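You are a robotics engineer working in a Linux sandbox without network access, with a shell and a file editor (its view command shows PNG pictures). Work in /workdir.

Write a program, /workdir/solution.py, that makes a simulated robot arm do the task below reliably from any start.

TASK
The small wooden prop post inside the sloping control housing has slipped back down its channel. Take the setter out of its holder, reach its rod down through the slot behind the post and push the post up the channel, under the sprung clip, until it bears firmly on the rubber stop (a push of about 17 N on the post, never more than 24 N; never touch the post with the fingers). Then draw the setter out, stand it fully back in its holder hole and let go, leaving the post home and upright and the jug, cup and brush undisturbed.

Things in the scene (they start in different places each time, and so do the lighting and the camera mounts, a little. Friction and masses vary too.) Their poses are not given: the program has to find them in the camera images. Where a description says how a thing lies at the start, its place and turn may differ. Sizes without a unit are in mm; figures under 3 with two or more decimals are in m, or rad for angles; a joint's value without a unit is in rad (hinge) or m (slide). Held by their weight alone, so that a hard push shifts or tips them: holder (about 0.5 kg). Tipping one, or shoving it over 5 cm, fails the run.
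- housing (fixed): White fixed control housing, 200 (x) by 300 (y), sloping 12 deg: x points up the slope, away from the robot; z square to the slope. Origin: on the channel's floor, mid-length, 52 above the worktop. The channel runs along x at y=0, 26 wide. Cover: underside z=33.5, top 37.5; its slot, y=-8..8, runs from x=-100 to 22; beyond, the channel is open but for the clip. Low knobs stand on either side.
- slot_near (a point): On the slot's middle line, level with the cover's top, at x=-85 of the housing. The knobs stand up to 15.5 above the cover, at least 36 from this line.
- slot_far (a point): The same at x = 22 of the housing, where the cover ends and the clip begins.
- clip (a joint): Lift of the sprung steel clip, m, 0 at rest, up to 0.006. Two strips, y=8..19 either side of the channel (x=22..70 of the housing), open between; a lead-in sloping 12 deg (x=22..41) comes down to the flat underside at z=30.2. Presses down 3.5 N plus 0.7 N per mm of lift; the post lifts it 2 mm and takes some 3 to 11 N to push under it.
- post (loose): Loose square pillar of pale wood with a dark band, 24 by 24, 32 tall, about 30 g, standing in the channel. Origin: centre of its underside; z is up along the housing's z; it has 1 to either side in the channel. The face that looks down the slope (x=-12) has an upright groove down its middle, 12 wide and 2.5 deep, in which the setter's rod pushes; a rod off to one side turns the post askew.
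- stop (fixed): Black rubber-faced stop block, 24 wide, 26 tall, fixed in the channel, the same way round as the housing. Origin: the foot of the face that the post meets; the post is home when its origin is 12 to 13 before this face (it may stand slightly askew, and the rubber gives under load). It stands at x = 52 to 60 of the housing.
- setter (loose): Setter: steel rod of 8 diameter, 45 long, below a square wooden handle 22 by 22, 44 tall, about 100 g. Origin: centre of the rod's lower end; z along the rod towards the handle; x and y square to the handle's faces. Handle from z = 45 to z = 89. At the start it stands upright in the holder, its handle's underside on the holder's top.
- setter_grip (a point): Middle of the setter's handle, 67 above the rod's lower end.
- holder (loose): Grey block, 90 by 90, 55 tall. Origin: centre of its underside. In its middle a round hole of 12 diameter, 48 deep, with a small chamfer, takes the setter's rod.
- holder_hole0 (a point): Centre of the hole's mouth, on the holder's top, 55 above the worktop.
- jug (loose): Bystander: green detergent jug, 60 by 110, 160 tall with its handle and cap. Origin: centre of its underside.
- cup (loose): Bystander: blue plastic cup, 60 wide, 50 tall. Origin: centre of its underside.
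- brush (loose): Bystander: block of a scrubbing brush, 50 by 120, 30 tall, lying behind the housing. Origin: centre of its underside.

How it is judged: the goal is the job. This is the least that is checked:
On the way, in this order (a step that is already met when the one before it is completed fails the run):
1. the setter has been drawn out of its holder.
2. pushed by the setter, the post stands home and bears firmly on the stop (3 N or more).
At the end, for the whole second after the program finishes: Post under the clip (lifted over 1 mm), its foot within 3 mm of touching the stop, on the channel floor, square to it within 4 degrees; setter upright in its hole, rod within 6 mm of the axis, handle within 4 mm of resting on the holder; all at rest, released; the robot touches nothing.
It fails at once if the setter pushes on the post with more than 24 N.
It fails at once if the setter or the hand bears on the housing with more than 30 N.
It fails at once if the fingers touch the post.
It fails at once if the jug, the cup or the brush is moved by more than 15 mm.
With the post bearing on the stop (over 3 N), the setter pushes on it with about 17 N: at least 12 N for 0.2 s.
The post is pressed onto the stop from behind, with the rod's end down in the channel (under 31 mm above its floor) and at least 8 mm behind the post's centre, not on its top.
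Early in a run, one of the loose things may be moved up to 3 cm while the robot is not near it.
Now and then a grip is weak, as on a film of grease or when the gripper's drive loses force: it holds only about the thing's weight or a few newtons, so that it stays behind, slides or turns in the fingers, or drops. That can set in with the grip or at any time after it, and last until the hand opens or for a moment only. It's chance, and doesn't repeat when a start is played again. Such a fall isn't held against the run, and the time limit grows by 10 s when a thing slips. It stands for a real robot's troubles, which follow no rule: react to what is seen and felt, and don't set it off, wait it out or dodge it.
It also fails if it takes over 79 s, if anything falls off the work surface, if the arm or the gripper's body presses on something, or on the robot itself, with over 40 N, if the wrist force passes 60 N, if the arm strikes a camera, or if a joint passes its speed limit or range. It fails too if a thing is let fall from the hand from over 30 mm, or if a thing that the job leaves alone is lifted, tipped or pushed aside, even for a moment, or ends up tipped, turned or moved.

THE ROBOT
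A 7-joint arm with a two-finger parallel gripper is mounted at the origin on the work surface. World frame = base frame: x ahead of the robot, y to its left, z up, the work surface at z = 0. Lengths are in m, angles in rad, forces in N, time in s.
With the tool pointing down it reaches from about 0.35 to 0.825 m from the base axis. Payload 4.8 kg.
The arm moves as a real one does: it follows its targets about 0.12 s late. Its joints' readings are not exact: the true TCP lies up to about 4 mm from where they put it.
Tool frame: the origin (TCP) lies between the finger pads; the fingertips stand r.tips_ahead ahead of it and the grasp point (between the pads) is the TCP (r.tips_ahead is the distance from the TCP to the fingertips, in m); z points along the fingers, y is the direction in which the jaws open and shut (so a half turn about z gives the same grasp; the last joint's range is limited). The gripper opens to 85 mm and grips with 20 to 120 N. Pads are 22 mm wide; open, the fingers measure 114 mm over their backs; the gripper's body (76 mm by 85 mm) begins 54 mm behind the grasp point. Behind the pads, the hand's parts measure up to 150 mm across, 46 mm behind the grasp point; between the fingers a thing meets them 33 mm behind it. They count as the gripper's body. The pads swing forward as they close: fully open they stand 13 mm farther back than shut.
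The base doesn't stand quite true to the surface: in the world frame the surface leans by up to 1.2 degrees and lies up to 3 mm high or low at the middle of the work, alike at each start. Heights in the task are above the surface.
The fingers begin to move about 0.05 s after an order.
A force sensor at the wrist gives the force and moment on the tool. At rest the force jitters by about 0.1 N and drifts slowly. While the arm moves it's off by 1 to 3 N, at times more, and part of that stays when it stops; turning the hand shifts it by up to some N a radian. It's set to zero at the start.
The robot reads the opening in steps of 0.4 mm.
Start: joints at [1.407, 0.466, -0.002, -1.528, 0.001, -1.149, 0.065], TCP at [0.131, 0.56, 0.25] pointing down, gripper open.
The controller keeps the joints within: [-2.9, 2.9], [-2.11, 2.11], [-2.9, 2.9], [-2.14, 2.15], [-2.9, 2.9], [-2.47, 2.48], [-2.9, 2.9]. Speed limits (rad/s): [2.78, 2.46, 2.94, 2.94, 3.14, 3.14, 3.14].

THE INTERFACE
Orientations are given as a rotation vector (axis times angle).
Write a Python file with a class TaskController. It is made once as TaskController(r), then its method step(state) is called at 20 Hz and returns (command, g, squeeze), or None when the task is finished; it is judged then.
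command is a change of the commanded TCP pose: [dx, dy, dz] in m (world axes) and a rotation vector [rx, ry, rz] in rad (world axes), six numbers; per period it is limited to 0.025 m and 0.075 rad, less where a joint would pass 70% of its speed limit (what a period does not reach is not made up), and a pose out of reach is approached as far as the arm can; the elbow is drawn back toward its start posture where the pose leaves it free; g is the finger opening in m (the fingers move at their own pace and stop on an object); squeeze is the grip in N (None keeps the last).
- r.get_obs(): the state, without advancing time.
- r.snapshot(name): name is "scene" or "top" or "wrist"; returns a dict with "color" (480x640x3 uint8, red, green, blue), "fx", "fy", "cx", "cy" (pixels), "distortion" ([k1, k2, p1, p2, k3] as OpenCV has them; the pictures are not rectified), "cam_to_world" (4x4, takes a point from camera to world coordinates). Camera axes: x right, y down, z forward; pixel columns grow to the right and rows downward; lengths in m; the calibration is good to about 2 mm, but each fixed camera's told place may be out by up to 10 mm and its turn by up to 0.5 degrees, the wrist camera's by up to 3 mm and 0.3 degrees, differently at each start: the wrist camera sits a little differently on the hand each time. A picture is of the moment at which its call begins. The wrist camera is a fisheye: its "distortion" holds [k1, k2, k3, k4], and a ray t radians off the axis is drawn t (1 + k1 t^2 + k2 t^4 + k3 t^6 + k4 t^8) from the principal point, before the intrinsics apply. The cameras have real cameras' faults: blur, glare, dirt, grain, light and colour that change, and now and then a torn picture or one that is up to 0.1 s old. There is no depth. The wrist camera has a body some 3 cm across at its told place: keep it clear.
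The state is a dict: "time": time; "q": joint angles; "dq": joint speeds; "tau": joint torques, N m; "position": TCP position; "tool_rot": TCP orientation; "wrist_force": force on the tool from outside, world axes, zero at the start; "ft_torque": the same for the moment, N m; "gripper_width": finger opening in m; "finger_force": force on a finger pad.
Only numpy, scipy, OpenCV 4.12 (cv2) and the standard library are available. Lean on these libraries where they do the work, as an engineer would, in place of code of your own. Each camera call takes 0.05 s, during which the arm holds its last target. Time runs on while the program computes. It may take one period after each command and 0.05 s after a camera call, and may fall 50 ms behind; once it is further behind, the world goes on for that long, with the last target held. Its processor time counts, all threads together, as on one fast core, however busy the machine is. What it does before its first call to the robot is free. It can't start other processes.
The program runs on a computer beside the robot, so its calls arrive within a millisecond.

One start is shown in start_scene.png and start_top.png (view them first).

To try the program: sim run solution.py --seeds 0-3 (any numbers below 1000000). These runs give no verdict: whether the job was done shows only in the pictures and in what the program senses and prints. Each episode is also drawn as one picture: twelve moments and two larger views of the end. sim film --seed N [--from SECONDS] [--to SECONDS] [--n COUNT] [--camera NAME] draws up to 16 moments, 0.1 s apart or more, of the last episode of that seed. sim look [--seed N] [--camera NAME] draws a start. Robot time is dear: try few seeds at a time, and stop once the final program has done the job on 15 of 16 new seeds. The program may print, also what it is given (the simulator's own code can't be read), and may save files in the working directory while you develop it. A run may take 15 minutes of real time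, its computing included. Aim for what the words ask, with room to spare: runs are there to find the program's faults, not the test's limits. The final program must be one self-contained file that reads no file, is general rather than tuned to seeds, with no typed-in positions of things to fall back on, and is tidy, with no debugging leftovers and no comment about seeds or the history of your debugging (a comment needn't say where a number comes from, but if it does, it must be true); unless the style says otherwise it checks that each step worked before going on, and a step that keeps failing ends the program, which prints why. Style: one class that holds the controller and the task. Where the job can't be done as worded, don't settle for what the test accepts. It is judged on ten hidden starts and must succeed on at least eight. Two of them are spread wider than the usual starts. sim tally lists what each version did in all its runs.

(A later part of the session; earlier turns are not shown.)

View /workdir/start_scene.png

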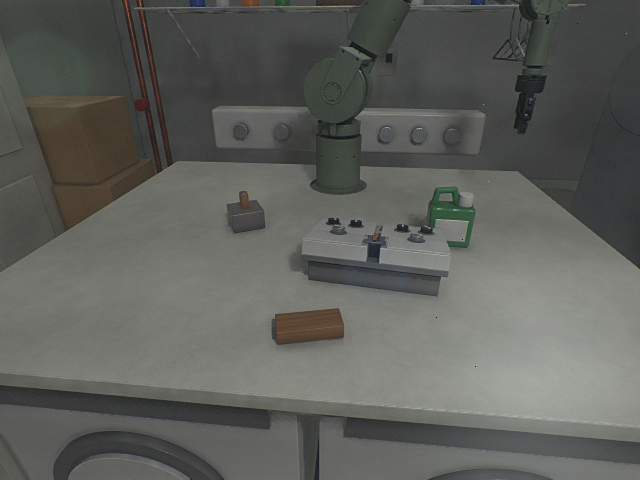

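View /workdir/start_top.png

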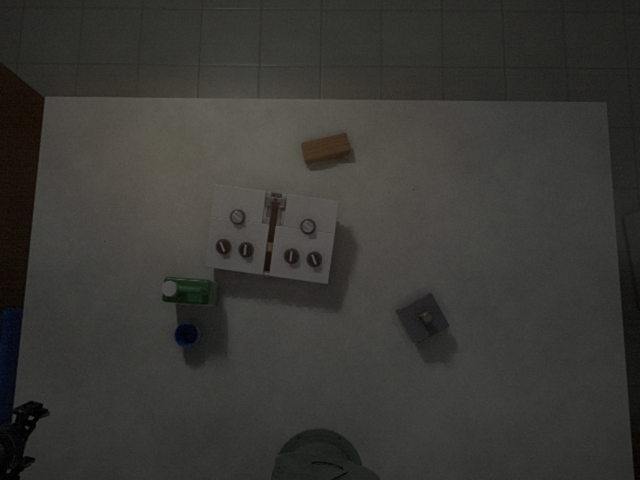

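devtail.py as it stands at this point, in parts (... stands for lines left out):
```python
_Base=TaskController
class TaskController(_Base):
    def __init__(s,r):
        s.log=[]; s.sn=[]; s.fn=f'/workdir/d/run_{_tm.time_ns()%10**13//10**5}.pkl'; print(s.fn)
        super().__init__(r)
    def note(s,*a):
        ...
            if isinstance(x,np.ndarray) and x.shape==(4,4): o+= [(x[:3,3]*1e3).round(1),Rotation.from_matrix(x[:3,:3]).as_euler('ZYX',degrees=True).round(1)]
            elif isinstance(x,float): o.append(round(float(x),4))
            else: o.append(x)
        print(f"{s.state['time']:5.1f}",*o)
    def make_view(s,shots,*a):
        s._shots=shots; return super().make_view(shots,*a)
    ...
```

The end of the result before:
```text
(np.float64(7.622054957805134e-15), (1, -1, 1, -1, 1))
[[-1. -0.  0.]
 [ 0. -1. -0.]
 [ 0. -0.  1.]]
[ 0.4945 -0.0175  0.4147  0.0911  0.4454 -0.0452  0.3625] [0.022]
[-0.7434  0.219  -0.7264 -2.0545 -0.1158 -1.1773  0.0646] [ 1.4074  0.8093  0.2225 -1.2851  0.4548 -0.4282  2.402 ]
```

```bash
cd /workdir; cat >> fk.py <<'E'
M=[f.as_matrix() for f in F]
cols=[np.tile([[0],[0],[1.]],(len(Q),1,1)),M[0][:,:,[0,1]],M[1][:,:,[0,2]],M[2][:,:,[0,1]],M[3][:,:,[0,2]],M[4][:,:,[0,1]],M[5][:,:,[0,2]],M[6][:,:,[0,1]]]
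A=np.concatenate(cols,2).reshape(-1,15)
x,res,*_=np.linalg.lstsq(A,P.ravel(),rcond=None);print(x,np.sqrt(res/len(A)))
E
python3 fk.py | tail -2
```

```text
[-0.7434  0.219  -0.7264 -2.0545 -0.1158 -1.1773  0.0646] [ 1.4074  0.8093  0.2225 -1.2851  0.4548 -0.4282  2.402 ]
[ 0.3471  0.      0.1096 -0.      0.4634  0.     -0.0833 -0.      0.4012  0.     -0.0638  0.      0.3466  0.      0.    ] [0.]
```

```bash
cd /workdir; python3 -c "
from u import *
for f in sorted(glob.glob('d/run_[56]*')):
    l,sn=pickle.load(open(f,'rb')); x=min(l,key=lambda x:x['q'][3]); R=Rot.from_rotvec(x['tool_rot']).as_matrix(); w=x['position']-.3466*R[:,2]-[0,0,.347]
    print(f,round(x['time'],1),x['q'],x['position'],np.linalg.norm(w).round(3),x['H'][:2,3], max(y['q'][5] for y in l).round(2))
"
```

```text
d/run_55719683.pkl 2.5 [ 1.1034  0.3677 -0.4766 -1.8353  0.1954 -0.8221  0.9154] [0.3954 0.2797 0.23  ] 0.484 [ 0.6526 -0.0286] -0.75
d/run_57563961.pkl 22.2 [ 0.2593  0.544  -0.205  -1.882   0.023  -0.4804  1.8511] [ 0.5688 -0.0126  0.1247] 0.496 [ 0.6427 -0.0301] -0.48
d/run_58535085.pkl 22.7 [ 0.1319  0.5372 -0.1333 -1.8498  0.0852 -0.5022  1.6297] [ 0.5839 -0.0291  0.1259] 0.509 [ 0.6604 -0.0388] -0.5
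d/run_58535099.pkl 22.1 [ 0.4034  0.5752 -0.1804 -1.83   -0.0124 -0.5055  1.9085] [0.584  0.0844 0.122 ] 0.517 [0.6513 0.0823] -0.51
d/run_58535114.pkl 2.3 [ 1.154   0.3524 -0.452  -1.8357  0.1756 -0.8352  0.8595] [0.3743 0.3059 0.2338] 0.486 [ 0.6496 -0.0256] -0.63
d/run_58535117.pkl 16.3 [-0.0659  0.3264 -0.0628 -1.9867  0.0956 -0.5789  1.3299] [ 0.513  -0.0876  0.1781] 0.466 [ 0.599  -0.0877] -0.47
d/run_61617033.pkl 2.6 [ 1.1956  0.2074 -0.6305 -2.0547  0.1943 -0.7477  0.931 ] [0.3392 0.1881 0.2258] 0.394 [ 0.5118 -0.0802] -0.72
d/run_61617576.pkl 22.8 [ 0.3853  0.5585 -0.1639 -1.834   0.0101 -0.5132  1.8779] [0.5817 0.0877 0.126 ] 0.516 [0.6514 0.0823] -0.51
d/run_61618224.pkl 19.8 [ 0.4094  0.4143 -0.1684 -2.0545  0.1419 -0.4283  1.5644] [0.491  0.094  0.1282] 0.429 [0.5601 0.0991] -0.43
d/run_61618233.pkl 14.5 [-0.1378  0.3455 -0.0059 -1.8694  0.0151 -0.7362  1.6418] [ 0.5317 -0.1113  0.2014] 0.516 [ 0.6574 -0.0503] -0.54
d/run_61962125.pkl 16.5 [ 0.2292  0.2508 -0.0357 -2.0517 -0.1207 -0.5961  2.0207] [0.5017 0.0359 0.1999] 0.457 [0.5702 0.013 ] -0.43
d/run_62351196.pkl 33.9 [ 0.5836  0.2138  0.1079 -2.0276 -0.0877 -0.8137  1.4982] [0.3899 0.2477 0.2072] 0.476 [ 0.6436 -0.0673] -0.49
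```

```bash
cd /workdir; cp solution.py v1.py; cat > solution.py <<'E'
"""Push the prop post home with the setter, then stand the setter back in its holder.

The top camera finds the housing and the holder roughly. The wrist camera then fits their known edges, and those
of the setter, so that tool and target are measured with the same camera and its errors cancel. Contacts are made
under force feedback. The task is written as generators that yield once per control period; a step that fails
raises RuntimeError, and the job carries on from the state it then finds.

Poses are 4x4 transforms. A view holds a picture together with its calibration.
"""
from itertools import product
from types import SimpleNamespace

import cv2
import numpy as np
from scipy.optimize import least_squares
from scipy.spatial.transform import Rotation

MM = 0.001
DT = 0.05
EX, EY, EZ = np.eye(3)
FLIP = np.diag([1.0, -1.0, -1.0, 1.0])  # turns a frame whose z is up into a tool frame that points down

# The housing, in its own frame.
SLOPE = np.radians(12)
HOUSING_HALF = np.array([100, 150]) * MM
FLOOR_HEIGHT, COVER_TOP = 52 * MM, 37.5 * MM
SLOT_HALF, SLOT_NEAR, SLOT_FAR = 8 * MM, -85 * MM, 22 * MM
STOP_NEAREST, STOP_FARTHEST = 52 * MM, 60 * MM
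KNOB_RADIUS, KNOB_HEIGHT = 19 * MM, 15.5 * MM
KNOBS = np.array([(x, side * y) for x, y in ((-45, 55), (-45, 110), (30, 85)) for side in (1, -1)]) * MM
POST_HALF, POST_TOP, GROOVE_DEPTH = 12 * MM, 32 * MM, 2.5 * MM

# The holder, whose frame here has its origin in the hole's mouth, and the setter.
HOLDER_HALF, HOLDER_TOP = 45 * MM, 55 * MM
ROD_RADIUS, ROD_END_RADIUS, ROD_LENGTH = 4 * MM, 3.4 * MM, 45 * MM
HANDLE_HALF, GRIP_HEIGHT, WOOD_TOP = 11 * MM, 67 * MM, 88 * MM
CAP_RADIUS, CAP_HEIGHT = 10 * MM, 90 * MM

# The arm and the hand.
SHOULDER, WRIST_TO_TCP, WRIST_REACH = 0.347 * EZ, 0.347, (0.42, 0.83)
MAX_HAND_TURN = np.radians(152)  # either way from pointing its x away from the base
TRAVEL_HEIGHT = 0.205
PAD_HALF, PAD_SWING = 11 * MM, 13 * MM
PAD_FIT_BIAS = 2.7 * MM * EZ
FULL_OPEN, HALF_OPEN = 85 * MM, 44 * MM
LIGHT_SQUEEZE, FIRM_SQUEEZE = 20, 100
HAND_OUTLINE = np.array([(sx * x, sy * y, z) for sx, sy in product((1, -1), repeat=2) for x, y, z in (
    (11, 22, 18), (11, 30, 18), (12, 37, 0), (19, 62, -46), (38, 43, -54), (45, 45, -150))] + [(92, 10, -124)]) * MM

# The push.
PUSH_FORCE = 17
PUSH_HEIGHT = 14 * MM  # of the rod's end above the channel's floor
ROD_LEAD = np.radians(3)
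ROD_BEHIND_POST = POST_HALF - GROOVE_DEPTH + ROD_RADIUS

MAX_FAILURES = 7


class TaskController:
    def __init__(self, r):
        cv2.setNumThreads(1)
        self.r = r
        self.state = r.get_obs()
        self.told_mount = np.linalg.inv(self.tool()) @ r.snapshot("wrist")["cam_to_world"]
        self.mount_shift = np.zeros(3)
        self.goal = self.sent = self.home = self.tool()
        self.opening, self.squeeze = FULL_OPEN, FIRM_SQUEEZE
        self.tare = np.zeros(3)
        self.housing = self.holder = None
        self.surveyed = False
        self.post = None  # the post's x in the housing
        self.post_home = False
        self.held = None  # the setter's pose in the tool frame, while it is in the hand
        self.lost_at = None  # where the setter left the hand, until it is picked up again
        self.task = self.job()

    def step(self, state):
        self.state = state
        if next(self.task, True):
            return None
        shift = self.goal[:3, 3] - self.sent[:3, 3]
        turn = Rotation.from_matrix(self.goal[:3, :3] @ self.sent[:3, :3].T).as_rotvec()
        share = 1 / max(1, np.linalg.norm(shift) / 0.024, np.linalg.norm(turn) / 0.073)
        self.sent = self.displaced(self.sent, share * shift, share * turn)
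        return share * np.r_[shift, turn], self.opening, self.squeeze

    # ----------------------------------------------------------------- the job

    def job(self):
        for _ in range(MAX_FAILURES):
            try:
                yield from self.work()
                self.say("done: the post is home and the setter stands in its holder")
                return
            except RuntimeError as trouble:
                self.say(f"trouble: {trouble}")
                yield from self.get_clear()
        self.say(f"giving up after {MAX_FAILURES} failed steps")

    def work(self):
        """Carry the job on from whatever state it is in. After any trouble, the grip is renewed at the holder."""
        if not self.surveyed:
            yield from self.survey()
        while True:
            if self.lost_at is not None:
                yield from self.rescue_setter()
            if self.held is not None:
                yield from self.stow_setter()
            else:
                yield from self.visit_holder()
            setter = yield from self.inspect_setter()
            if self.post_home:
                return
            yield from self.draw_setter(setter)
            yield from self.push_post()

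    def get_clear(self):
        """After a failed step: give way to the force, then rise."""
        held, self.held = self.held, None
        force = self.force()
        self.goal = self.displaced(self.goal if np.linalg.norm(force) < 4 else self.tool(),
                                   2.5 * MM * force / max(np.linalg.norm(force), 5))
        if held is None:
            self.opening = HALF_OPEN
        else:
            self.squeeze = FIRM_SQUEEZE
        yield from self.wait(0.3)
        rise = np.clip(TRAVEL_HEIGHT - self.goal[2, 3], 0, 0.055)
        up = EZ if held is None or (self.goal @ held)[2, 2] < 0.9 else (self.goal @ held)[:3, 2]
        yield from self.move(self.displaced(self.goal, rise * up), speed=0.08)
        self.held = held

    @staticmethod
    def require(condition, trouble):
        if not condition:
            raise RuntimeError(trouble)

    def say(self, text):
        print(f"{self.state['time']:5.1f} s  {text}")

    # ---------------------------------------------------------- finding things

    def survey(self):
        """Find the housing and the holder from above, calibrate the wrist camera and measure the housing."""
        if self.housing is not None:
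            self.opening = FULL_OPEN
            yield from self.travel(self.home)
            yield from self.settle()
        top = self.look("top")
        self.mount_shift = self.mount_shift + self.fit_mount(self.look())
        self.housing, score = self.spot_housing(top, (0.6, 0), (0.22, 0.28), np.radians(np.arange(-42, 43, 3)))
        self.require(score > 0.4, "the top camera doesn't show the housing")
        self.holder = self.spot_holder(top, (0.48, 0), (0.32, 0.6), filled=True)
        yield
        self.goal = self.sent = self.tool()
        yield from self.move(self.housing @ self.pose((-0.02, 0.07, 0.16), -np.pi / 2 * EZ) @ FLIP)
        yield from self.settle()
        view = self.look()
        rough, _ = self.spot_housing(view, self.housing[:3, 3], 0.04,
                                     self.yaw_of(self.housing) + np.radians([-4, -2, 0, 2, 4]))
        self.housing, share = self.fit_housing(view, rough, [5 * MM, 5 * MM, 8 * MM, 0.012, 0.012, 0.03], (6, 3, 2))
        self.require(share > 0.6, "the wrist camera can't make out the housing")
        self.post = self.find_post(view)
        self.surveyed = True

    def over_holder(self, point, side=1):
        """Upright frame at the hole, its x along the circle about the base, shifted to a point in its own axes."""
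        yaw = self.bearing(self.holder[:3, 3]) - side * np.pi / 2 - self.yaw_of(self.holder)
        return self.holder @ self.pose(rotvec=yaw * EZ) @ self.pose(point)

    def visit_holder(self):
        """Measure the holder with an empty hand, from straight above."""
        self.opening = FULL_OPEN
        for _ in range(3):
            before = self.holder[:2, 3]
            yield from self.travel(self.over_holder((-0.065, 0, 0.105)) @ FLIP)
            yield from self.settle()
            if self.measure_holder(self.look()) and np.linalg.norm(self.holder[:2, 3] - before) < 0.028:
                return
        self.surveyed = False
        raise RuntimeError("the wrist camera can't make out the holder")

    def measure_holder(self, view):
        """Update the holder's pose, allowing for its having been moved; returns whether it was made out."""
        guesses = [self.holder, self.spot_holder(view, self.holder[:3, 3], 0.06, filled=False)]
        fits = [self.fit_holder(view, T) for T in guesses]
        holder, share = max(fits, key=lambda fit: fit[1])
        needed = 0.5 if np.linalg.norm(holder[:3, 3] - self.holder[:3, 3]) < 6 * MM else 0.65
        if share > needed:
            self.holder = holder
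        return share > needed

    def inspect_setter(self):
        """The pose of the setter, which must be standing fully in the hole."""
        yield from self.travel(self.over_holder(0.078 * EZ) @ FLIP)
        yield from self.settle(0.2)
        poses = [self.over_holder(-ROD_LENGTH * EZ) @ self.pose(rotvec=yaw * EZ)
                 for yaw in np.radians(np.arange(-45, 45, 5))]
        view = self.look()
        scores = self.match_wood(view, poses)
        if scores.max() < 0.65:
            self.lost_at = self.holder[:3, 3]
            raise RuntimeError("the setter isn't standing in its holder")
        return self.fit_setter([view], poses[np.argmax(scores)], [MM, MM, 0, 0, 0, 0.1], rod=False)[0]

    # ------------------------------------------------------ holding the setter

    def draw_setter(self, setter):
        """Grip the standing setter by its handle and draw it out of the hole."""
        yield from self.pick_up(setter, setter @ self.pose((GRIP_HEIGHT + 2 * MM) * EZ) @ FLIP, setter[:3, 2], 0.115)
        yield from self.settle(0.2)
        self.require(self.measure_grip(self.look()) < 4 * MM, "the setter has slipped in the fingers")
        self.require_firm_grip()

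    def pick_up(self, setter, grasp, up, distance):
        """Move in to the grasp and lift the setter.

        The pads swing forward as they tighten, so the grip is light until the setter is off its support. The lift
        starts slowly because the shoulder sticks for a moment when it reverses, which pulls the hand off its line.
        """
        self.opening = HALF_OPEN
        yield from self.zero_force()
        yield from self.move(grasp, speed=0.08, limit=10)
        self.opening = 34 * MM
        yield from self.settle(0.25, MM)
        self.opening, self.squeeze = 0, LIGHT_SQUEEZE
        for s in self.glide([0, 0.006, 0.02, 0.05, distance - 0.025, distance], [0.008, 0.012, 0.07, 0.1, 0.16, 0.025]):
            self.goal = self.displaced(grasp, s * up)
            yield from self.tick()
            if self.held is None and self.state["gripper_width"] < 2 * HANDLE_HALF + 3 * MM:
                self.held, self.lost_at = self.between_pads(np.linalg.inv(self.tool()) @ setter), None
            if (self.state["position"] - grasp[:3, 3]) @ up > MM:
                self.squeeze = FIRM_SQUEEZE
            self.require(self.held is not None or s < 8 * MM, "the fingers don't close on the handle")
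            self.require(self.force() @ up > -10, "the setter is caught")

    def between_pads(self, held):
        """The pose in which closing the jaws leaves a setter: midway between the pads and square to them."""
        middle, axis = self.apply(held, GRIP_HEIGHT * EZ), held[:3, 2]
        return self.pose(middle * [1, 0, 1], np.arctan2(-axis[0], -axis[2]) * EY) @ FLIP @ self.pose(-GRIP_HEIGHT * EZ)

    def measure_grip(self, view):
        """Update how the setter lies in the hand; returns how far the rod's end has moved."""
        known = view.tool @ self.held
        poses = [known] + [view.tool @ self.pose(rotvec=turn * EY) @ self.held @ self.pose(-slide * EZ)
                           for slide in np.arange(-12, 33, 3) * MM for turn in np.radians(np.arange(-32, 33, 4))]
        scores = self.match_wood(view, poses)
        if scores.max() < 0.5:
            self.lose_setter("the setter isn't seen in the hand")
        guess = known if scores[0] > scores.max() - 0.04 else poses[np.argmax(scores)]
        setter, _ = self.fit_setter([view], guess, [0.2 * MM, 0, 3 * MM, 0, 0.08, 0], held=True)
        if np.linalg.norm(setter[:3, 3] - known[:3, 3]) < 3.5 * MM:
            # The camera looks nearly along the setter, so a slide this small is more likely noise than real.
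            setter, _ = self.fit_setter([view], known, [0.5 * MM, 0, 0, 0, 0.05, 0], held=True)
        self.held = np.linalg.inv(view.tool) @ setter
        return np.linalg.norm(setter[:3, 3] - known[:3, 3])

    def require_firm_grip(self):
        self.require(self.state["finger_force"] > 0.4 * FIRM_SQUEEZE, "the grip has gone weak")
        self.require(self.state["gripper_width"] < 2 * HANDLE_HALF + 3 * MM, "the setter is turning in the fingers")

    def lose_setter(self, trouble):
        """Note that the hand is empty. A setter lost right over the hole is first looked for in it."""
        over_hole = np.linalg.norm(self.rod_in(self.holder)[:2]) < 0.01
        self.held, self.lost_at = None, None if over_hole else self.state["position"]
        raise RuntimeError(trouble)

    def rod_in(self, frame):
        return self.apply(np.linalg.inv(frame) @ self.tool(), self.held[:3, 3])

    # ---------------------------------------------------------------- the push

    def at_slot(self, x, y, z):
        """Tool pose that puts the rod's end at a point of the housing.

        The end leads the handle a little, so that it meets the post low down. The jaws face along the channel,
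        so that the pads take the push squarely and not by friction.
        """
        rod = self.housing @ self.pose((x, y, z), -ROD_LEAD * EY) @ self.pose(rotvec=-np.pi / 2 * EZ)
        return rod @ np.linalg.inv(self.held)

    def entry_point(self):
        return np.clip(self.post - POST_HALF - ROD_RADIUS - 8 * MM, SLOT_NEAR - 3 * MM, 0)

    def push_post(self):
        """Reach through the slot behind the post, push it onto the stop, draw out and look at the result."""
        hover = COVER_TOP + 0.03
        lookout = (8 * MM, hover + 0.015)  # y and z from which the rod's end is seen against the plain cover
        yield from self.travel(self.at_slot(self.entry_point(), *lookout))
        yield from self.settle()
        view = self.look()
        self.require(self.measure_grip(view) < 4 * MM, "the setter has slipped in the fingers")
        self.housing, share = self.fit_housing(view, self.housing, [2 * MM] * 3 + [0.002, 0.002, 0.003], (3, 2))
        self.require(share > 0.5, "the wrist camera can't make out the housing")
        self.post = self.find_post(view)

        yield from self.enter_slot(self.entry_point(), hover)
        x, y = yield from self.press_post(self.entry_point())
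        self.post_home = True

        yield from self.move(self.at_slot(x - 6 * MM, y, PUSH_HEIGHT), speed=0.03)
        yield from self.move(self.at_slot(x - 8 * MM, y, hover), speed=0.1, limit=15)
        yield from self.move(self.at_slot(0, *lookout))
        yield from self.settle(0.2)
        view = self.look()
        self.post = self.find_post(view)
        self.post_home = abs(self.post - ROD_BEHIND_POST - x) < 6 * MM
        self.measure_grip(view)
        self.require(self.post_home, "the post isn't seen where it was pushed to")

    def enter_slot(self, x, hover):
        """Lower the rod into the channel, slowly where it passes the cover's top."""
        yield from self.move(self.at_slot(x, 0, hover), speed=0.08)
        yield from self.zero_force()
        heights = np.r_[hover, hover - 7 * MM, COVER_TOP + np.array([16, 2, -2, -8]) * MM, PUSH_HEIGHT + 8 * MM, PUSH_HEIGHT]
        for s in self.glide(-heights, [0.02, 0.05, 0.04, 0.008, 0.008, 0.025, 0.025, 0.008]):
            self.goal = self.at_slot(x, 0, -s)
            yield from self.tick()
            self.require(np.linalg.norm(self.force()) < 5, "the rod is blocked on its way into the slot")
            self.require_firm_grip()

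    def press_post(self, x):
        """Advance up the channel, ever slower, until the push has stood near PUSH_FORCE; returns the rod's x and y."""
        first_stop, last_stop = np.array([STOP_NEAREST, STOP_FARTHEST]) - POST_HALF - ROD_BEHIND_POST
        marks = first_stop - np.array([35, 20, 8, 2]) * MM
        yield from self.zero_force()
        y, speed, firm, deadline = 0, 0, 0, self.state["time"] + 15
        while firm < 0.6:
            push, sideways, _ = -self.force() @ self.housing[:3, :3]
            rod = self.rod_in(self.housing)
            self.require_firm_grip()
            self.require(rod[0] < last_stop + 7 * MM, "the rod has passed the stop's place without meeting it")
            self.require(self.state["time"] < deadline, "the push doesn't come to an end")
            self.require(abs(sideways) < 12, "the rod is jammed against the slot's side")
            top_speed = np.interp(x, marks, [0.04, 0.02, 0.014, 0.006])
            gain = np.interp(x, marks, [0.0025, 0.0018, 0.001, 0.0006])
            speed = min(speed + 0.004, top_speed, gain * (PUSH_FORCE - push))
            x += DT * speed
            y -= DT * 0.0005 * (sideways - np.clip(sideways, -1.5, 1.5))
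            firm = firm + DT if push > PUSH_FORCE - 2 else 0
            self.goal = self.at_slot(x, y, PUSH_HEIGHT)
            yield from self.tick()
        self.require(rod[0] > first_stop - 3 * MM, "the post is stuck short of the stop")
        self.say(f"pressed with {push:.1f} N, the post's front at x = {(rod[0] + ROD_BEHIND_POST + POST_HALF) / MM:.1f} mm")
        return rod[0], y

    # -------------------------------------------------- putting the setter back

    def stow_setter(self):
        """Stand the held setter in the holder's hole and let go."""
        # A hand that holds the setter askew has to lean, and leans away from the housing.
        leans = self.held[0, 2] < -0.4
        side = -1 if leans and self.bearing(self.holder[:3, 3]) > self.bearing(self.housing[:3, 3]) else 1

        def at_hole(point):
            return self.over_holder(point, side) @ np.linalg.inv(self.held)

        yield from self.travel(at_hole((-0.06, 0, 0.038)))
        yield from self.settle()
        view = self.look()
        self.measure_grip(view)
        self.require(self.measure_holder(view), "the wrist camera can't make out the holder")
        yield from self.move(at_hole(0.028 * EZ), speed=0.15)
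        yield from self.zero_force()
        height = 0.028
        for offset in np.array([(0, 0), (4, 0), (-4, 0), (0, 4), (0, -4), (8, 0), (-8, 0)]) * MM:
            if offset.any():
                height = 0.008
                yield from self.move(at_hole([*point[:2], height]), speed=0.04)
                yield from self.move(at_hole([*offset, height]), speed=0.02)
            point = np.array([*offset, height])
            depth = yield from self.lower_rod(at_hole, point)
            if depth > 8 * MM:
                break
        self.require(depth > ROD_LENGTH - 12 * MM, "the rod is blocked on its way into the hole")
        self.goal = at_hole([*point[:2], 0.5 * MM - depth])
        self.held, self.opening = None, HALF_OPEN
        yield from self.wait(0.4)
        yield from self.move(self.displaced(self.goal, 0.055 * self.holder[:3, 2]), speed=0.15)

    def lower_rod(self, at_hole, point):
        """Lower the rod from the point until it is borne, giving way sideways; returns the depth reached.

        It goes slowly where the rod's end passes the mouth and where the handle lands. The point follows the rod.
        """
        depths = np.array([-28, -21, -15, -2, 3, 12, 28, 41, 48]) * MM
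        speeds = [0.02, 0.04, 0.035, 0.007, 0.007, 0.045, 0.045, 0.005, 0.005]
        if -point[2] > depths[0]:
            depths, speeds = np.r_[-point[2], depths[3:]], [0.008] + speeds[3:]
        axes = (at_hole(point) @ self.held)[:3, :3]
        for s in self.glide(depths, speeds):
            force = self.force() @ axes
            if force[2] > 4:
                break
            point[:2] += DT * 0.001 * (force[:2] - np.clip(force[:2], -1.5, 1.5))
            point[2] = -s
            self.goal = at_hole(point)
            yield from self.tick()
        return -self.rod_in(self.holder)[2]

    # ------------------------------------------------- picking up a fallen setter

    def looking_down_on(self, point, ahead, height):
        """Tool pose at a height, pointing down, with the point a distance ahead of it on the camera's side."""
        return self.pose([*point[:2], height], (self.bearing(point) - np.pi / 2) * EZ) @ self.pose(-ahead * EX) @ FLIP

    def rescue_setter(self):
        """Find the fallen setter, measure how it lies and pick it up."""
        self.opening = FULL_OPEN
        holder, housing = self.holder[:3, 3], self.housing[:3, 3]
        for vantage in (self.lost_at, (holder + housing) / 2, holder, housing):
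            yield from self.travel(self.looking_down_on(vantage, 0.05, 0.25))
            yield from self.settle(0.2, 4 * MM)
            handle = self.spot_handle(self.look(), vantage, 0.28)
            if handle is not None:
                break
        self.require(handle is not None, "the fallen setter is nowhere to be seen")
        views = []
        for ahead in (0.11, 0.04):
            yield from self.travel(self.looking_down_on(handle, ahead, max(handle[2] + 0.08, 0.145)))
            yield from self.settle()
            views.append(self.look())
        setter = self.fit_fallen_setter(views, handle)
        grasp = self.plan_grasp(setter)
        approach = grasp @ self.pose(-0.045 * EZ)
        self.opening = HALF_OPEN
        yield from self.move(self.displaced(approach, max(0.16 - approach[2, 3], 0) * EZ))
        yield from self.zero_force()
        yield from self.move(approach, speed=0.2, limit=10)
        yield from self.pick_up(setter, grasp, EZ, max(TRAVEL_HEIGHT - grasp[2, 3], 0.08))

    def ground(self, points):
        """Height of the worktop, the holder or the housing under each of the points."""
        points = np.atleast_2d(points)
        on_holder = self.apply(np.linalg.inv(self.holder), points)
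        height = points[:, 2] - on_holder[:, 2] - HOLDER_TOP * (abs(on_holder[:, :2]).max(axis=1) > HOLDER_HALF + 4 * MM)
        above = self.apply(np.linalg.inv(self.housing), points)
        drop = (above[:, 2] - COVER_TOP) / self.housing[2, 2]
        spot = above[:, :2] - drop[:, None] * self.housing[2, :2]
        knob = np.linalg.norm(spot[:, None] - KNOBS, axis=2).min(axis=1) < KNOB_RADIUS - 3 * MM
        on_housing = np.all(abs(spot) < HOUSING_HALF + 4 * MM, axis=1)
        return np.where(on_housing, points[:, 2] - drop + KNOB_HEIGHT * knob, height)

    def plan_grasp(self, setter):
        """A grasp on the fallen setter, as nearly from the handle's end as clearance and reach allow."""
        middle = self.apply(setter, GRIP_HEIGHT * EZ)
        for lean, offset in product(np.radians(np.arange(0, 81, 10)), np.array([0, 5, 10, 14]) * MM):
            grasp = setter @ self.pose((offset, 0, GRIP_HEIGHT + (4 + 6 * np.sin(lean)) * MM), lean * EY) @ FLIP
            turn = self.to_polar(grasp)[5]
            excess = turn - np.clip(turn, -MAX_HAND_TURN, MAX_HAND_TURN)
            grasp = self.pose(middle, -excess * EZ) @ self.pose(-middle) @ grasp
            wrist = self.apply(grasp, -WRIST_TO_TCP * EZ)
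            hand = self.apply(grasp, np.vstack([HAND_OUTLINE, HAND_OUTLINE - 0.045 * EZ]))
            if (grasp[2, 2] < -0.63 and WRIST_REACH[0] < np.linalg.norm(wrist - SHOULDER) < WRIST_REACH[1]
                    and np.min(hand[:, 2] - self.ground(hand)) > 2 * MM):
                return grasp
        raise RuntimeError("the hand can't get at the fallen setter")

    # ------------------------------------------------------------------ motion

    def tool(self):
        return self.pose(self.state["position"], self.state["tool_rot"])

    def force(self):
        return self.state["wrist_force"] - self.tare

    def tick(self):
        """Let one period pass, watching that the fingers stay on the handle."""
        yield
        if self.held is not None and self.state["gripper_width"] < 2 * HANDLE_HALF - 5 * MM:
            self.lose_setter("the handle has slipped out of the fingers")

    def wait(self, seconds):
        for _ in range(round(seconds / DT)):
            yield from self.tick()

    def zero_force(self):
        readings = []
        for _ in range(4):
            readings.append(self.state["wrist_force"])
            yield from self.tick()
        self.tare = np.mean(readings, axis=0)

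    def settle(self, seconds=0.3, tolerance=2.5 * MM):
        """Wait until the arm stands nearly still at its goal."""
        yield from self.wait(seconds)
        for _ in range(20):
            before = self.state["position"]
            yield from self.tick()
            now = self.state["position"]
            if np.linalg.norm(now - before) < 0.4 * MM and np.linalg.norm(now - self.goal[:3, 3]) < tolerance:
                return
        if np.linalg.norm(now - self.goal[:3, 3]) > 4 * MM:
            self.sent = self.tool()  # the arm has dropped part of a command; the rest is sent again
            yield from self.wait(0.6)

    def move(self, target, speed=0.42, limit=np.inf):
        """Move on an arc about the base, starting and ending smoothly; fails if the wrist force passes the limit."""
        start, end = self.to_polar(self.goal), self.to_polar(target)
        change = end - start
        length = np.linalg.norm(change[:3] * [max(start[1], end[1]), 1, 1])
        turn = np.hypot(np.linalg.norm(change[3:5]), max(abs(change[5]), abs(change[5] + change[0])))
        seconds = max(1.5 * length / speed, 1.5 * turn / 1.4, np.sqrt(5 * length), 0.2)
        for u in np.linspace(0, 1, int(np.ceil(seconds / DT)) + 1)[1:]:
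            self.goal = self.from_polar(start + u * u * (3 - 2 * u) * change)
            yield from self.tick()
            self.require(np.linalg.norm(self.force()) < limit, "the hand has met something in its way")

    def travel(self, target):
        """Go to the target, at a height that clears the housing if the way is long."""
        if np.linalg.norm(target[:2, 3] - self.goal[:2, 3]) > 0.1:
            height = TRAVEL_HEIGHT
            if self.held is not None:
                height += max(np.linalg.norm(self.held[:3, 3]) - GRIP_HEIGHT - 3 * MM, 0)
            for T in (self.goal, target):
                if T[2, 3] < height - 0.01:
                    yield from self.move(self.displaced(T, (height - T[2, 3]) * EZ))
        yield from self.move(target)

    @staticmethod
    def glide(marks, speeds):
        """One distance per period, from the first mark to the last, with the given speed at each mark."""
        s = marks[0]
        while s < marks[-1]:
            s = min(s + DT * np.interp(s, marks, speeds), marks[-1])
            yield s

    # ---------------------------------------------------------------- geometry

    @staticmethod
    def pose(position=(0, 0, 0), rotvec=(0, 0, 0)):
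        T = np.eye(4)
        T[:3, :3] = cv2.Rodrigues(np.array(rotvec, float))[0]
        T[:3, 3] = position
        return T

    def displaced(self, T, shift, turn=(0, 0, 0)):
        """T shifted, and turned about its own origin, in world axes."""
        moved = self.pose(rotvec=turn) @ T
        moved[:3, 3] = T[:3, 3] + shift
        return moved

    @staticmethod
    def apply(T, points):
        return np.asarray(points) @ T[:3, :3].T + T[:3, 3]

    @staticmethod
    def bearing(vector):
        return np.arctan2(vector[1], vector[0])

    def yaw_of(self, T):
        return self.bearing(T[:3, 0])

    def to_polar(self, T):
        """A tool pose as bearing, radius, height, two tilts, and the hand's turn from the radial direction.

        A move that is straight in these doesn't carry the last joint across the end of its range.
        """
        bearing = self.bearing(T[:3, 3])
        local = self.pose(rotvec=-bearing * EZ) @ T @ FLIP
        tilt = Rotation.align_vectors([local[:3, 2]], [EZ])[0].as_rotvec()
        return np.array([bearing, local[0, 3], local[2, 3], *tilt[:2], self.yaw_of(self.pose(rotvec=-tilt) @ local)])

    def from_polar(self, polar):
        bearing, radius, height, tilt_x, tilt_y, turn = polar
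        return (self.pose(rotvec=bearing * EZ) @ self.pose((radius, 0, height), (tilt_x, tilt_y, 0))
                @ self.pose(rotvec=turn * EZ) @ FLIP)

    # ------------------------------------------------------------- image tools

    def look(self, camera="wrist"):
        view = self.make_view([self.r.snapshot(camera) for _ in range(3)])
        if camera == "wrist":
            view.tool = view.T @ np.linalg.inv(self.told_mount)
            view.T = view.tool @ self.pose(self.mount_shift) @ self.told_mount
        return view

    @staticmethod
    def make_view(shots):
        """A view from the median of three pictures, which removes a torn one and some of the grain."""
        a, b, c = (shot["color"] for shot in shots)
        color = np.maximum(np.minimum(a, b), np.minimum(np.maximum(a, b), c)).astype(np.float32)
        color += 0.04 * color[::8, ::8].mean() + 2
        log, shot = cv2.log(color), shots[1]
        return SimpleNamespace(
            color=color, log=log, grey=cv2.transform(color, np.full((1, 3), 1 / 3)),
            wood=cv2.transform(log, np.array([[1, -0.5, -0.5]])),
            K=np.array([[shot["fx"], 0, shot["cx"]], [0, shot["fy"], shot["cy"]], [0, 0, 1]]),
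            D=np.array(shot["distortion"], float), lens=cv2.fisheye if len(shot["distortion"]) == 4 else cv2,
            T=np.array(shot["cam_to_world"]), tool=None)

    def eye_in(self, view, T):
        return self.apply(np.linalg.inv(T), view.T[:3, 3])

    @staticmethod
    def project(view, points):
        local = (np.asarray(points) - view.T[:3, 3]) @ view.T[:3, :3]
        return view.lens.projectPoints(local[None], np.zeros(3), np.zeros(3), view.K, view.D)[0].reshape(-1, 2)

    @staticmethod
    def flatten(view, image, plane, half, res):
        """Resample an image on the x-y plane of a frame: columns along x, rows along y, origin in the middle."""
        n = np.round(np.broadcast_to(half, 2) / res).astype(int)
        to_plane = np.array([[res, 0, -n[0] * res], [0, res, -n[1] * res], [0, 0, 1]])
        to_camera = (np.linalg.inv(view.T) @ plane)[:3, [0, 1, 3]] @ to_plane
        maps = view.lens.initUndistortRectifyMap(view.K, view.D, np.linalg.inv(to_camera), np.eye(3),
                                                 tuple(int(k) for k in 2 * n + 1), cv2.CV_32FC1)
        return cv2.remap(image, *maps, cv2.INTER_LINEAR, borderMode=cv2.BORDER_REPLICATE)

    def white_level(self, view, T):
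        """Brightness of the light surfaces around the origin of T."""
        return float(np.percentile(self.flatten(view, view.grey, T, 0.08, 5 * MM), 75))

    @staticmethod
    def stencil(inside, yaw, half, res):
        """Picture of the shape inside(x, y), turned by yaw, laid out as by flatten."""
        axis = np.arange(-round(half / res), round(half / res) + 1) * res
        x, y = np.meshgrid(axis, axis)
        c, s = np.cos(yaw), np.sin(yaw)
        return cv2.GaussianBlur(inside(c * x + s * y, c * y - s * x).astype(np.float32), (0, 0), 0.8)

    def best_match(self, score_map, yaws, plane, res):
        """The highest peak of score_map(yaw) over all yaws, as its pose in the plane and its score."""
        peaks = []
        for yaw in yaws:
            scores = score_map(yaw)
            _, peak, _, at = cv2.minMaxLoc(scores)
            offset = (np.array(at) - (np.array(scores.shape[::-1]) - 1) / 2) * res
            peaks.append((plane @ self.pose([*offset, 0], yaw * EZ), peak))
        return max(peaks, key=lambda peak: peak[1])

    @staticmethod
    def line(middle, along, outward, n):
        """Edge samples on middle +- along: rows of position, direction along the edge, and direction across it."""
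        return np.hstack([np.linspace(middle - along, middle + along, n),
                          np.tile(along / np.linalg.norm(along), (n, 1)), np.tile(outward, (n, 1))])

    @staticmethod
    def ring(centre, radius):
        turn = np.linspace(0, 2 * np.pi, 24, endpoint=False)
        outward = np.c_[np.cos(turn), np.sin(turn), 0 * turn]
        return np.hstack([centre + radius * outward, np.cross(EZ, outward), outward])

    def unhidden(self, view, T, edges):
        """The edge samples that the hand doesn't cover."""
        ray = (self.apply(T, edges[:, :3]) - view.T[:3, 3]) @ view.tool[:3, :3]
        return edges[-ray[:, 0] < 0.42 * ray[:, 2]]

    def find_edges(self, view, image, T, edges, reach, min_step):
        """Search across each edge sample for an outward rise in a grey image, or for any step in a colour one.

        Returns whether one was found, its pixel, and the normal to the edge in the picture.
        """
        points = np.vstack([edges[:, :3], edges[:, :3] + MM * edges[:, 3:6], edges[:, :3] + MM * edges[:, 6:]])
        at, ahead, beside = self.project(view, self.apply(T, points)).reshape(3, -1, 2)
        along = (ahead - at) / np.linalg.norm(ahead - at, axis=1, keepdims=True)
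        normal = along[:, ::-1] * [1, -1]
        normal *= np.sign(np.sum(normal * (beside - at), axis=1, keepdims=True))
        steps = np.arange(-reach - 1, reach + 1.01, 0.25)
        grid = at[:, None] + steps[:, None] * normal[:, None]
        profile = np.mean([cv2.remap(image, (grid + k * along[:, None]).astype(np.float32), None, cv2.INTER_CUBIC,
                                     borderMode=cv2.BORDER_REPLICATE) for k in (-1, 0, 1)], axis=0)
        rise, steps = cv2.blur(profile[:, 6:] - profile[:, :-6], (3, 1)), steps[3:-3]
        if rise.ndim == 3:
            rise = np.sqrt(np.mean(rise ** 2, axis=2))
        peak = np.argmax(rise * np.exp(-0.5 * (steps / (1.2 * reach)) ** 2), axis=1).clip(1, len(steps) - 2)
        left, top, right = (rise[np.arange(len(edges)), peak + k] for k in (-1, 0, 1))
        offset = steps[peak] + 0.25 * np.clip((right - left) / np.maximum(4 * top - 2 * (left + right), 1e-6), -2, 2)
        return (top > min_step) & (abs(offset) < reach), at + offset[:, None] * normal, normal

    def fit_edges(self, T, sigma, sights, reaches, min_step):
        """Refine the pose T so that model edges fall on image edges, searching each reach (pixels) in turn.

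        sigma is the prior spread of the six pose parameters in T's own axes (0 holds one fixed), and sights
        lists (view, image, edge samples). Returns the pose and the share of the samples that fit.
        """
        sights = [sight for sight in sights if len(sight[2])]
        self.require(sights, "the hand hides what is to be measured")
        scale = np.diag(sigma)[np.array(sigma) > 0]

        def moved(z):
            return T @ self.pose(*np.split(z @ scale, 2))

        def misses(z):
            P = moved(z)
            return np.concatenate([found * np.sum((self.project(view, self.apply(P, edges[:, :3])) - at) * normal, 1)
                                   for (view, _, edges), (found, at, normal) in zip(sights, matches)])

        def cost(z):
            miss = misses(z) / 0.5
            return np.r_[np.sign(miss) * np.sqrt(np.log1p(miss ** 2)), z]

        z = np.zeros(len(scale))
        for reach in reaches:
            matches = [self.find_edges(view, image, moved(z), edges, reach, min_step) for view, image, edges in sights]
            z = least_squares(cost, z, method="lm", ftol=1e-3, xtol=1e-3, max_nfev=60).x
        return moved(z), np.mean(np.concatenate([match[0] for match in matches]) & (abs(misses(z)) < 0.8))

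    # -------------------------------------------------------------- perception

    def fit_mount(self, view):
        """How far, in tool axes, the wrist camera is from its assumed place, judged by the fully open pads."""
        tip = self.r.tips_ahead - PAD_SWING
        edges = []
        for side in (1, -1):
            y = side * FULL_OPEN / 2
            edges += [self.line(np.array([0, y, tip]), 8 * MM * EX, -side * EY, 8),
                      self.line(np.array([-PAD_HALF, y, tip - 14 * MM]), 10 * MM * EZ, -side * EY, 8),
                      self.line(np.array([PAD_HALF, y + side * 3.5 * MM, tip]), 1.5 * MM * EY, EX, 4)]
        image = view.grey / np.median(view.grey[200:300, 280:360])
        seen, share = self.fit_edges(view.tool, [2 * MM] * 3 + [0] * 3, [(view, image, np.vstack(edges))], (6, 3, 2), 0.06)
        return -self.apply(np.linalg.inv(view.tool), seen[:3, 3]) - PAD_FIT_BIAS if share > 0.5 else np.zeros(3)

    def spot_housing(self, view, centre, half, yaws):
        """Rough pose of the housing from the pattern of its knobs and slot, and how well that matches."""
        res, margin = 3 * MM, 0.138
        plane = self.pose([*centre[:2], FLOOR_HEIGHT + COVER_TOP])
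        flat = np.log(self.flatten(view, view.grey, plane, np.add(half, margin), res))
        dark = cv2.morphologyEx(flat, cv2.MORPH_BLACKHAT, np.ones((17, 17), np.uint8))

        def pattern(x, y):
            knobs = [np.hypot(x - kx, y - ky) < KNOB_RADIUS for kx, ky in KNOBS]
            return np.any(knobs[:4], axis=0) + 0.5 * np.any(knobs[4:], axis=0) + (abs(y) < SLOT_HALF) * (abs(x) < 0.09)

        T, score = self.best_match(
            lambda yaw: cv2.matchTemplate(dark, self.stencil(pattern, yaw, margin, res), cv2.TM_CCOEFF_NORMED),
            yaws, plane, res)
        return T @ self.pose(rotvec=-SLOPE * EY) @ self.pose(-COVER_TOP * EZ), score

    def fit_housing(self, view, T, sigma, reaches):
        """The housing's pose from those edges of the slot and of the knobs' skirts that show clearly."""
        eye = self.eye_in(view, T)
        edges = [self.line(np.array([-0.036, side * SLOT_HALF, COVER_TOP]), 0.054 * EX, side * EY, 24)
                 for side in (1, -1) if side * eye[1] > -0.02]
        for knob in KNOBS:
            centre = np.array([*knob, COVER_TOP + 0.5 * MM])
            skirt = self.ring(centre, KNOB_RADIUS)
            edges.append(skirt[skirt[:, 6:] @ (eye - centre) > -0.2 * (eye - centre)[2]])
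        sight = (view, view.grey / self.white_level(view, T), self.unhidden(view, T, np.vstack(edges)))
        return self.fit_edges(T, sigma, [sight], reaches, 0.06)

    def find_post(self, view):
        """The post's x in the housing: the bright, wood-coloured stretch seen through the slot."""
        res, half = 0.5 * MM, 0.09
        eye = self.eye_in(view, self.housing)
        middle = -eye[1] * (COVER_TOP - POST_TOP) / (eye[2] - COVER_TOP)
        strip = self.flatten(view, view.color, self.housing @ self.pose((0, middle, POST_TOP)), (half, 3 * MM), res)
        profile = np.mean(strip[..., 0] - 0.8 * strip[..., 2], axis=0)
        n = round(POST_HALF / res)
        kernel = np.r_[-np.ones(n // 2), np.ones(2 * n + 1), -np.ones(n // 2)]
        return np.argmax(np.convolve(profile, kernel, "same")) * res - half

    def spot_holder(self, view, centre, half, filled):
        """Rough pose of the holder: a dark grey square clear of the housing, with the handle on it if filled."""
        res = 3 * MM
        n = round(HOLDER_HALF / res)
        plane, half = self.pose([*centre[:2], HOLDER_TOP]), np.add(half, 2 * n * res)
        flat = self.flatten(view, view.log, plane, half, res)
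        grey = cv2.GaussianBlur(flat.mean(axis=2), (0, 0), 0.7)
        tint = cv2.blur(flat - flat.mean(axis=2, keepdims=True), (3, 3))
        tint = np.linalg.norm(tint - np.median(tint[::4, ::4], axis=(0, 1)), axis=2)
        dark = cv2.morphologyEx(grey, cv2.MORPH_BLACKHAT, np.ones((55, 55), np.uint8))
        weight = cv2.blur(np.minimum(dark, 0.3), (23, 23)) * np.exp(-(cv2.blur(tint, (23, 23)) / 0.3) ** 2)
        corners = [(*(HOUSING_HALF + 0.02) * signs, COVER_TOP) for signs in ((1, 1), (1, -1), (-1, -1), (-1, 1))]
        outline = self.apply(np.linalg.inv(plane) @ self.housing, corners)
        cv2.fillConvexPoly(weight, ((outline[:, :2] + half) / res).astype(np.int32), 0)
        if filled:
            wood = self.flatten(view, view.wood, plane @ self.pose((GRIP_HEIGHT - ROD_LENGTH) * EZ), half, res)
            blob = cv2.GaussianBlur(wood, (0, 0), 2.5) - cv2.GaussianBlur(wood, (0, 0), 7)
            weight *= np.clip(cv2.dilate(blob, np.ones((3, 3), np.uint8)) / 0.06, 0.2, 1)
        slope_x, slope_y = cv2.spatialGradient(cv2.convertScaleAbs(grey, alpha=40))
        scale = 1 / (np.hypot(slope_x, slope_y) + 20)

        def score_map(yaw):
            """All four sides must show, which a shadow's don't."""
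            score = weight
            for turn in (yaw, yaw + np.pi / 2):
                c, s = float(np.cos(turn)), float(np.sin(turn))
                side = self.stencil(lambda x, y: (abs(x) < res / 2) & (abs(y) < 0.85 * HOLDER_HALF), turn, n * res, res)
                edge = cv2.filter2D(abs(c * scale * slope_x + s * scale * slope_y), -1, side / side.sum())
                for k in (n, -n):
                    score = score * np.sqrt(abs(np.roll(edge, (round(k * s), round(k * c)), (0, 1))))
            return score[2 * n:-2 * n, 2 * n:-2 * n]

        return self.best_match(score_map, np.radians(np.arange(0, 90, 6)), plane, res)[0]

    def fit_holder(self, view, T):
        """The holder's pose from those edges of its top that stand against the worktop."""
        eye = self.eye_in(view, T)
        edges = np.vstack([self.line(HOLDER_HALF * out, 0.85 * HOLDER_HALF * np.cross(EZ, out), out, 20)
                           for out in (EX, EY, -EX, -EY) if eye @ out < HOLDER_HALF])
        sight = (view, view.grey / self.white_level(view, T), self.unhidden(view, T, edges))
        # With an edge or two missing, their spacing no longer tells the height.
        height = 8 * MM if len(edges) > 40 else MM
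        return self.fit_edges(T, [5 * MM, 5 * MM, height, 0.008, 0.008, 0.06], [sight], (6, 3, 2), 0.02)

    def match_wood(self, view, poses):
        """How well the wood-coloured patch in the view fits the handle in each of the setter's poses."""
        box = list(product((HANDLE_HALF, -HANDLE_HALF), (HANDLE_HALF, -HANDLE_HALF), (ROD_LENGTH, WOOD_TOP)))
        model = np.vstack([box, self.ring(CAP_HEIGHT * EZ, CAP_RADIUS)[::2, :3]])
        pixels = self.project(view, np.vstack([self.apply(T, model) for T in poses])).reshape(len(poses), -1, 2)
        low = np.clip(pixels.min(axis=(0, 1)).astype(int) - 6, 0, np.array(view.wood.shape[::-1]) - 8)
        high = np.maximum(pixels.max(axis=(0, 1)).astype(int) + 7, low + 8)
        patch = view.wood[low[1]:high[1], low[0]:high[0]]
        patch = np.maximum(cv2.GaussianBlur(patch, (0, 0), 0.7) - np.median(patch), 0)
        patch = np.minimum(patch, 0.7 * np.percentile(patch, 98))
        scores = []
        for T, points in zip(poses, np.round((pixels - low) * 3 + 1).astype(np.int32)):
            mask = np.zeros(3 * np.array(patch.shape), np.uint8)
            cv2.fillConvexPoly(mask, cv2.convexHull(points[:8]), 255)
            if (view.T[:3, 3] - T[:3, 3]) @ T[:3, 2] > CAP_HEIGHT:
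                cv2.fillConvexPoly(mask, points[8:], 0)
            mask = cv2.resize(mask, patch.shape[::-1], interpolation=cv2.INTER_AREA).astype(np.float32)
            scores.append(cv2.compareHist(cv2.GaussianBlur(mask, (0, 0), 1.2), patch, cv2.HISTCMP_CORREL))
        return np.array(scores) * (patch.max() > 0.04)

    def setter_edges(self, eye, rod, held):
        """Edge samples of the setter that show from the eye, both taken about the middle of the handle.

        Of a held setter's handle, only the edges that run from pad to pad are used.
        """
        half = np.array([HANDLE_HALF, HANDLE_HALF, (WOOD_TOP - ROD_LENGTH) / 2])
        centre = ((WOOD_TOP + ROD_LENGTH) / 2 - GRIP_HEIGHT) * EZ
        cap_shows = eye[2] > half[2]
        edges = []
        for axis, first, second in product((1,) if held else range(3), (1, -1), (1, -1)):
            a, b = first * np.eye(3)[axis - 1], second * np.eye(3)[axis - 2]
            faces_seen = int(eye @ a > half[axis - 1]) + int(eye @ b > half[axis - 2])
            under_cap = cap_shows and (a + b)[2] > 0
            edge = self.line(centre + (a + b) * half, 0.8 * half[axis] * np.eye(3)[axis], a + b, 12)
            if faces_seen == 1 and not under_cap:
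                edges.append(edge)
            elif faces_seen == 2 and held:
                edges.append(edge[abs(edge[:, axis]) > 5 * MM])
        if eye[2] > half[2] + 0.04 and not held:
            edges.append(self.ring((CAP_HEIGHT - GRIP_HEIGHT) * EZ, CAP_RADIUS))
        away = max(np.hypot(*eye[:2]), HANDLE_HALF + MM)
        shown = ROD_LENGTH - max(eye[2] + half[2], 0) * HANDLE_HALF / (away - HANDLE_HALF) - 3 * MM
        if rod and shown > 8 * MM:
            toward = np.array([*eye[:2], 0]) / away
            across, end = np.cross(EZ, toward), -GRIP_HEIGHT * EZ
            edges += [self.line(end + out * ROD_RADIUS + (shown / 2 + MM) * EZ, (shown / 2 - MM) * EZ, out, 8)
                      for out in (across, -across)]
            edges.append(self.line(end + ROD_END_RADIUS * toward * np.sign(eye[2] + GRIP_HEIGHT), MM * across, -EZ, 8))
        return np.vstack(edges)

    def fit_setter(self, views, T, sigma, rod=True, held=False):
        """Refine the setter's pose on its edges; sigma is taken about the middle of the handle."""
        middle = T @ self.pose(GRIP_HEIGHT * EZ)
        sights = [(view, view.color / np.median(view.grey[150:260, 260:380]),
                   self.setter_edges(self.eye_in(view, middle), rod, held)) for view in views]
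        middle, share = self.fit_edges(middle, sigma, sights, (3, 2, 1.5), 0.025)
        return middle @ self.pose(-GRIP_HEIGHT * EZ), share

    def spot_handle(self, view, near, half):
        """Where the line of sight to a handle-sized patch of wood colour comes down, or None if there is none."""
        res = 1.5 * MM
        plane = self.pose([*near[:2], self.ground(near)[0] + HANDLE_HALF])
        wood = cv2.GaussianBlur(self.flatten(view, view.wood, plane, half, res), (0, 0), 1)
        wood -= np.median(wood)
        count, labels, stats, centres = cv2.connectedComponentsWithStats((wood > 0.14).astype(np.uint8))
        eye, found = view.T[:3, 3], []
        for k in range(1, count):
            ray = self.apply(plane, [*(centres[k] - len(wood) // 2) * res, 0]) - eye
            stretch = np.linspace(0.3, 1.8, 300)
            path = eye + stretch[:, None] * ray
            hit = np.argmax(path[:, 2] < self.ground(path) + HANDLE_HALF)
            area = stats[k, cv2.CC_STAT_AREA] * (res * stretch[hit]) ** 2
            x, y, _ = self.apply(np.linalg.inv(self.housing), path[hit])
            is_post = np.hypot(x - self.post, y) < 0.02 and area < 800 * MM ** 2
            is_brush = x > HOUSING_HALF[0] and abs(y) < HOUSING_HALF[1] + 0.03
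            in_reach = 0.3 < np.hypot(*path[hit, :2]) < 0.82
            if 400 * MM ** 2 < area < 3500 * MM ** 2 and in_reach and not is_post and not is_brush:
                found.append((np.percentile(wood[labels == k], 75), path[hit]))
        return max(found, key=lambda patch: patch[0])[1] if found else None

    def fit_fallen_setter(self, views, near):
        """The pose, with its x upward, of a setter whose handle lies near a point, from two views of it."""
        spots = [self.spot_handle(view, near, 0.06) for view in views]
        self.require(all(spot is not None for spot in spots), "the fallen setter isn't where it was seen")
        (a, b), (u, v) = [view.T[:3, 3] for view in views], [spot - view.T[:3, 3] for spot, view in zip(spots, views)]
        s, t = np.linalg.lstsq(np.c_[u, -v], b - a, rcond=None)[0]
        middle = (a + s * u + b + t * v) / 2
        on_housing = np.all(abs(self.apply(np.linalg.inv(self.housing), middle)[:2]) < HOUSING_HALF)
        support = (self.housing if on_housing else self.holder).copy()
        support[:3, 3] = middle
        fits = []
        for rise in np.radians([0, 25, 50, 70, -20] if on_housing else [0, 25, -20]):
            poses = [support @ self.pose(rotvec=yaw * EZ) @ self.pose(rotvec=(rise - np.pi / 2) * EY)
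                     @ self.pose(-GRIP_HEIGHT * EZ) for yaw in np.radians(np.arange(0, 360, 6))]
            scores = np.mean([self.match_wood(view, poses) for view in views], axis=0)
            best = np.argmax(scores)
            for k in (best, best - len(poses) // 2):  # colour alone hardly tells the two ends apart
                setter, share = self.fit_setter(views, poses[k], [3 * MM] * 3 + [0.1, 0.15, 0.1])
                fits.append((share + scores[k] - 0.1 * abs(rise), scores[k], setter))
        _, colour, setter = max(fits, key=lambda fit: fit[0])
        self.require(colour > 0.6, "the wrist camera can't make out how the setter lies")
        return setter
E
cat > devtail.py <<'E'

import pickle as _pk, time as _tm
np.set_printoptions(precision=2,suppress=True,linewidth=200)
_Base=TaskController
class TaskController(_Base):
    def __init__(s,r):
        s.log=[]; s.sn=[]; s.fn=f'/workdir/d/run_{_tm.time_ns()%10**13//10**5}.pkl'; print(s.fn)
        super().__init__(r)
    def note(s,*a):
        o=[]
        for x in a:
            if isinstance(x,np.ndarray) and x.shape==(4,4): o+= [(x[:3,3]*1e3).round(1),Rotation.from_matrix(x[:3,:3]).as_euler('ZYX',degrees=True).round(1)]
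            elif isinstance(x,(float,np.floating)): o.append(round(float(x),2))
            else: o.append(x)
        print(f"{s.state['time']:5.1f}",*o)
    def make_view(s,shots):
        s._shots=shots; return super().make_view(shots)
    def look(s,camera='wrist'):
        v=super().look(camera); s.sn.append(dict(shots=s._shots,T=v.T,tool=v.tool,t=s.state['time'],H=s.housing,K=s.holder,held=s.held,cam=camera,post=s.post,lost=s.lost_at)); return v
    def fit_edges(s,*a):
        o=super().fit_edges(*a); s._sh=getattr(s,'_sh',[])[-1:]+[round(float(o[1]),2)]; return o
    def match_wood(s,*a):
        o=super().match_wood(*a); s._c=o.max(); return o
    def measure_grip(s,v):
        o=super().measure_grip(v); s.note('held',FLIP@s.held,'moved',o*1e3,s._c,s._sh,s.state['finger_force']); return o
    def measure_holder(s,v):
        o=super().measure_holder(v); s.note('holder',s.holder,s._sh); return o
    def fit_housing(s,*a):
        o=super().fit_housing(*a); s.note('housing',*o); return o
    def find_post(s,v):
        o=super().find_post(v); s._p=getattr(s,'_p',[])+[round(float(o*1e3),1)]
        if len(s._p)>2: s.note('post',s._p)
        return o
    def inspect_setter(s):
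        o=yield from super().inspect_setter(); s.note('standing',np.linalg.inv(s.over_holder((0,0,0)))@o,s._c,s._sh[-1]); return o
    def lower_rod(s,a,p):
        o=yield from super().lower_rod(a,p); s.note('depth',o*1e3,p*1e3,s.force()); return o
    def press_post(s,x):
        n=len(s.log); o=yield from super().press_post(x); L=s.log[n+4:]
        F=np.array([l['wrist_force']-s.tare for l in L])@s.housing[:3,:3]; E=np.array([l['position']-l['goal'][:3,3] for l in L])@s.housing[:3,:3]*1e3
        s.note('press: F max',abs(F).max(0),'err y',E[:,1].min(),E[:,1].max(),'z',E[:,2].min(),E[:,2].max(),'y',o[1]*1e3); return o
    def fit_fallen_setter(s,*a):
        o=super().fit_fallen_setter(*a); s.note('fallen',s.apply(o,GRIP_HEIGHT*EZ)*1e3,'axis',o[:3,2],'x',o[:3,0]); return o
    def plan_grasp(s,a):
        o=super().plan_grasp(a); s.note('grasp',FLIP@np.linalg.inv(o)@a,np.degrees(s.to_polar(o)[3:])); return o
    def step(s,st):
        try: out=super().step(st)
        except Exception:
            _pk.dump((s.log,s.sn),open(s.fn,'wb')); raise
        s.log.append(dict(st,goal=s.goal,H=s.housing,K=s.holder,held=s.held,tare=s.tare,g=s.opening))
        if out is None or (st['time']>78 and len(s.log)%40==0): _pk.dump((s.log,s.sn),open(s.fn,'wb'))
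        return s.meddle(st,out) if out is not None else None
    def meddle(s,st,out): return out
E
sh dev.sh 9; python3 pl.py - 
```

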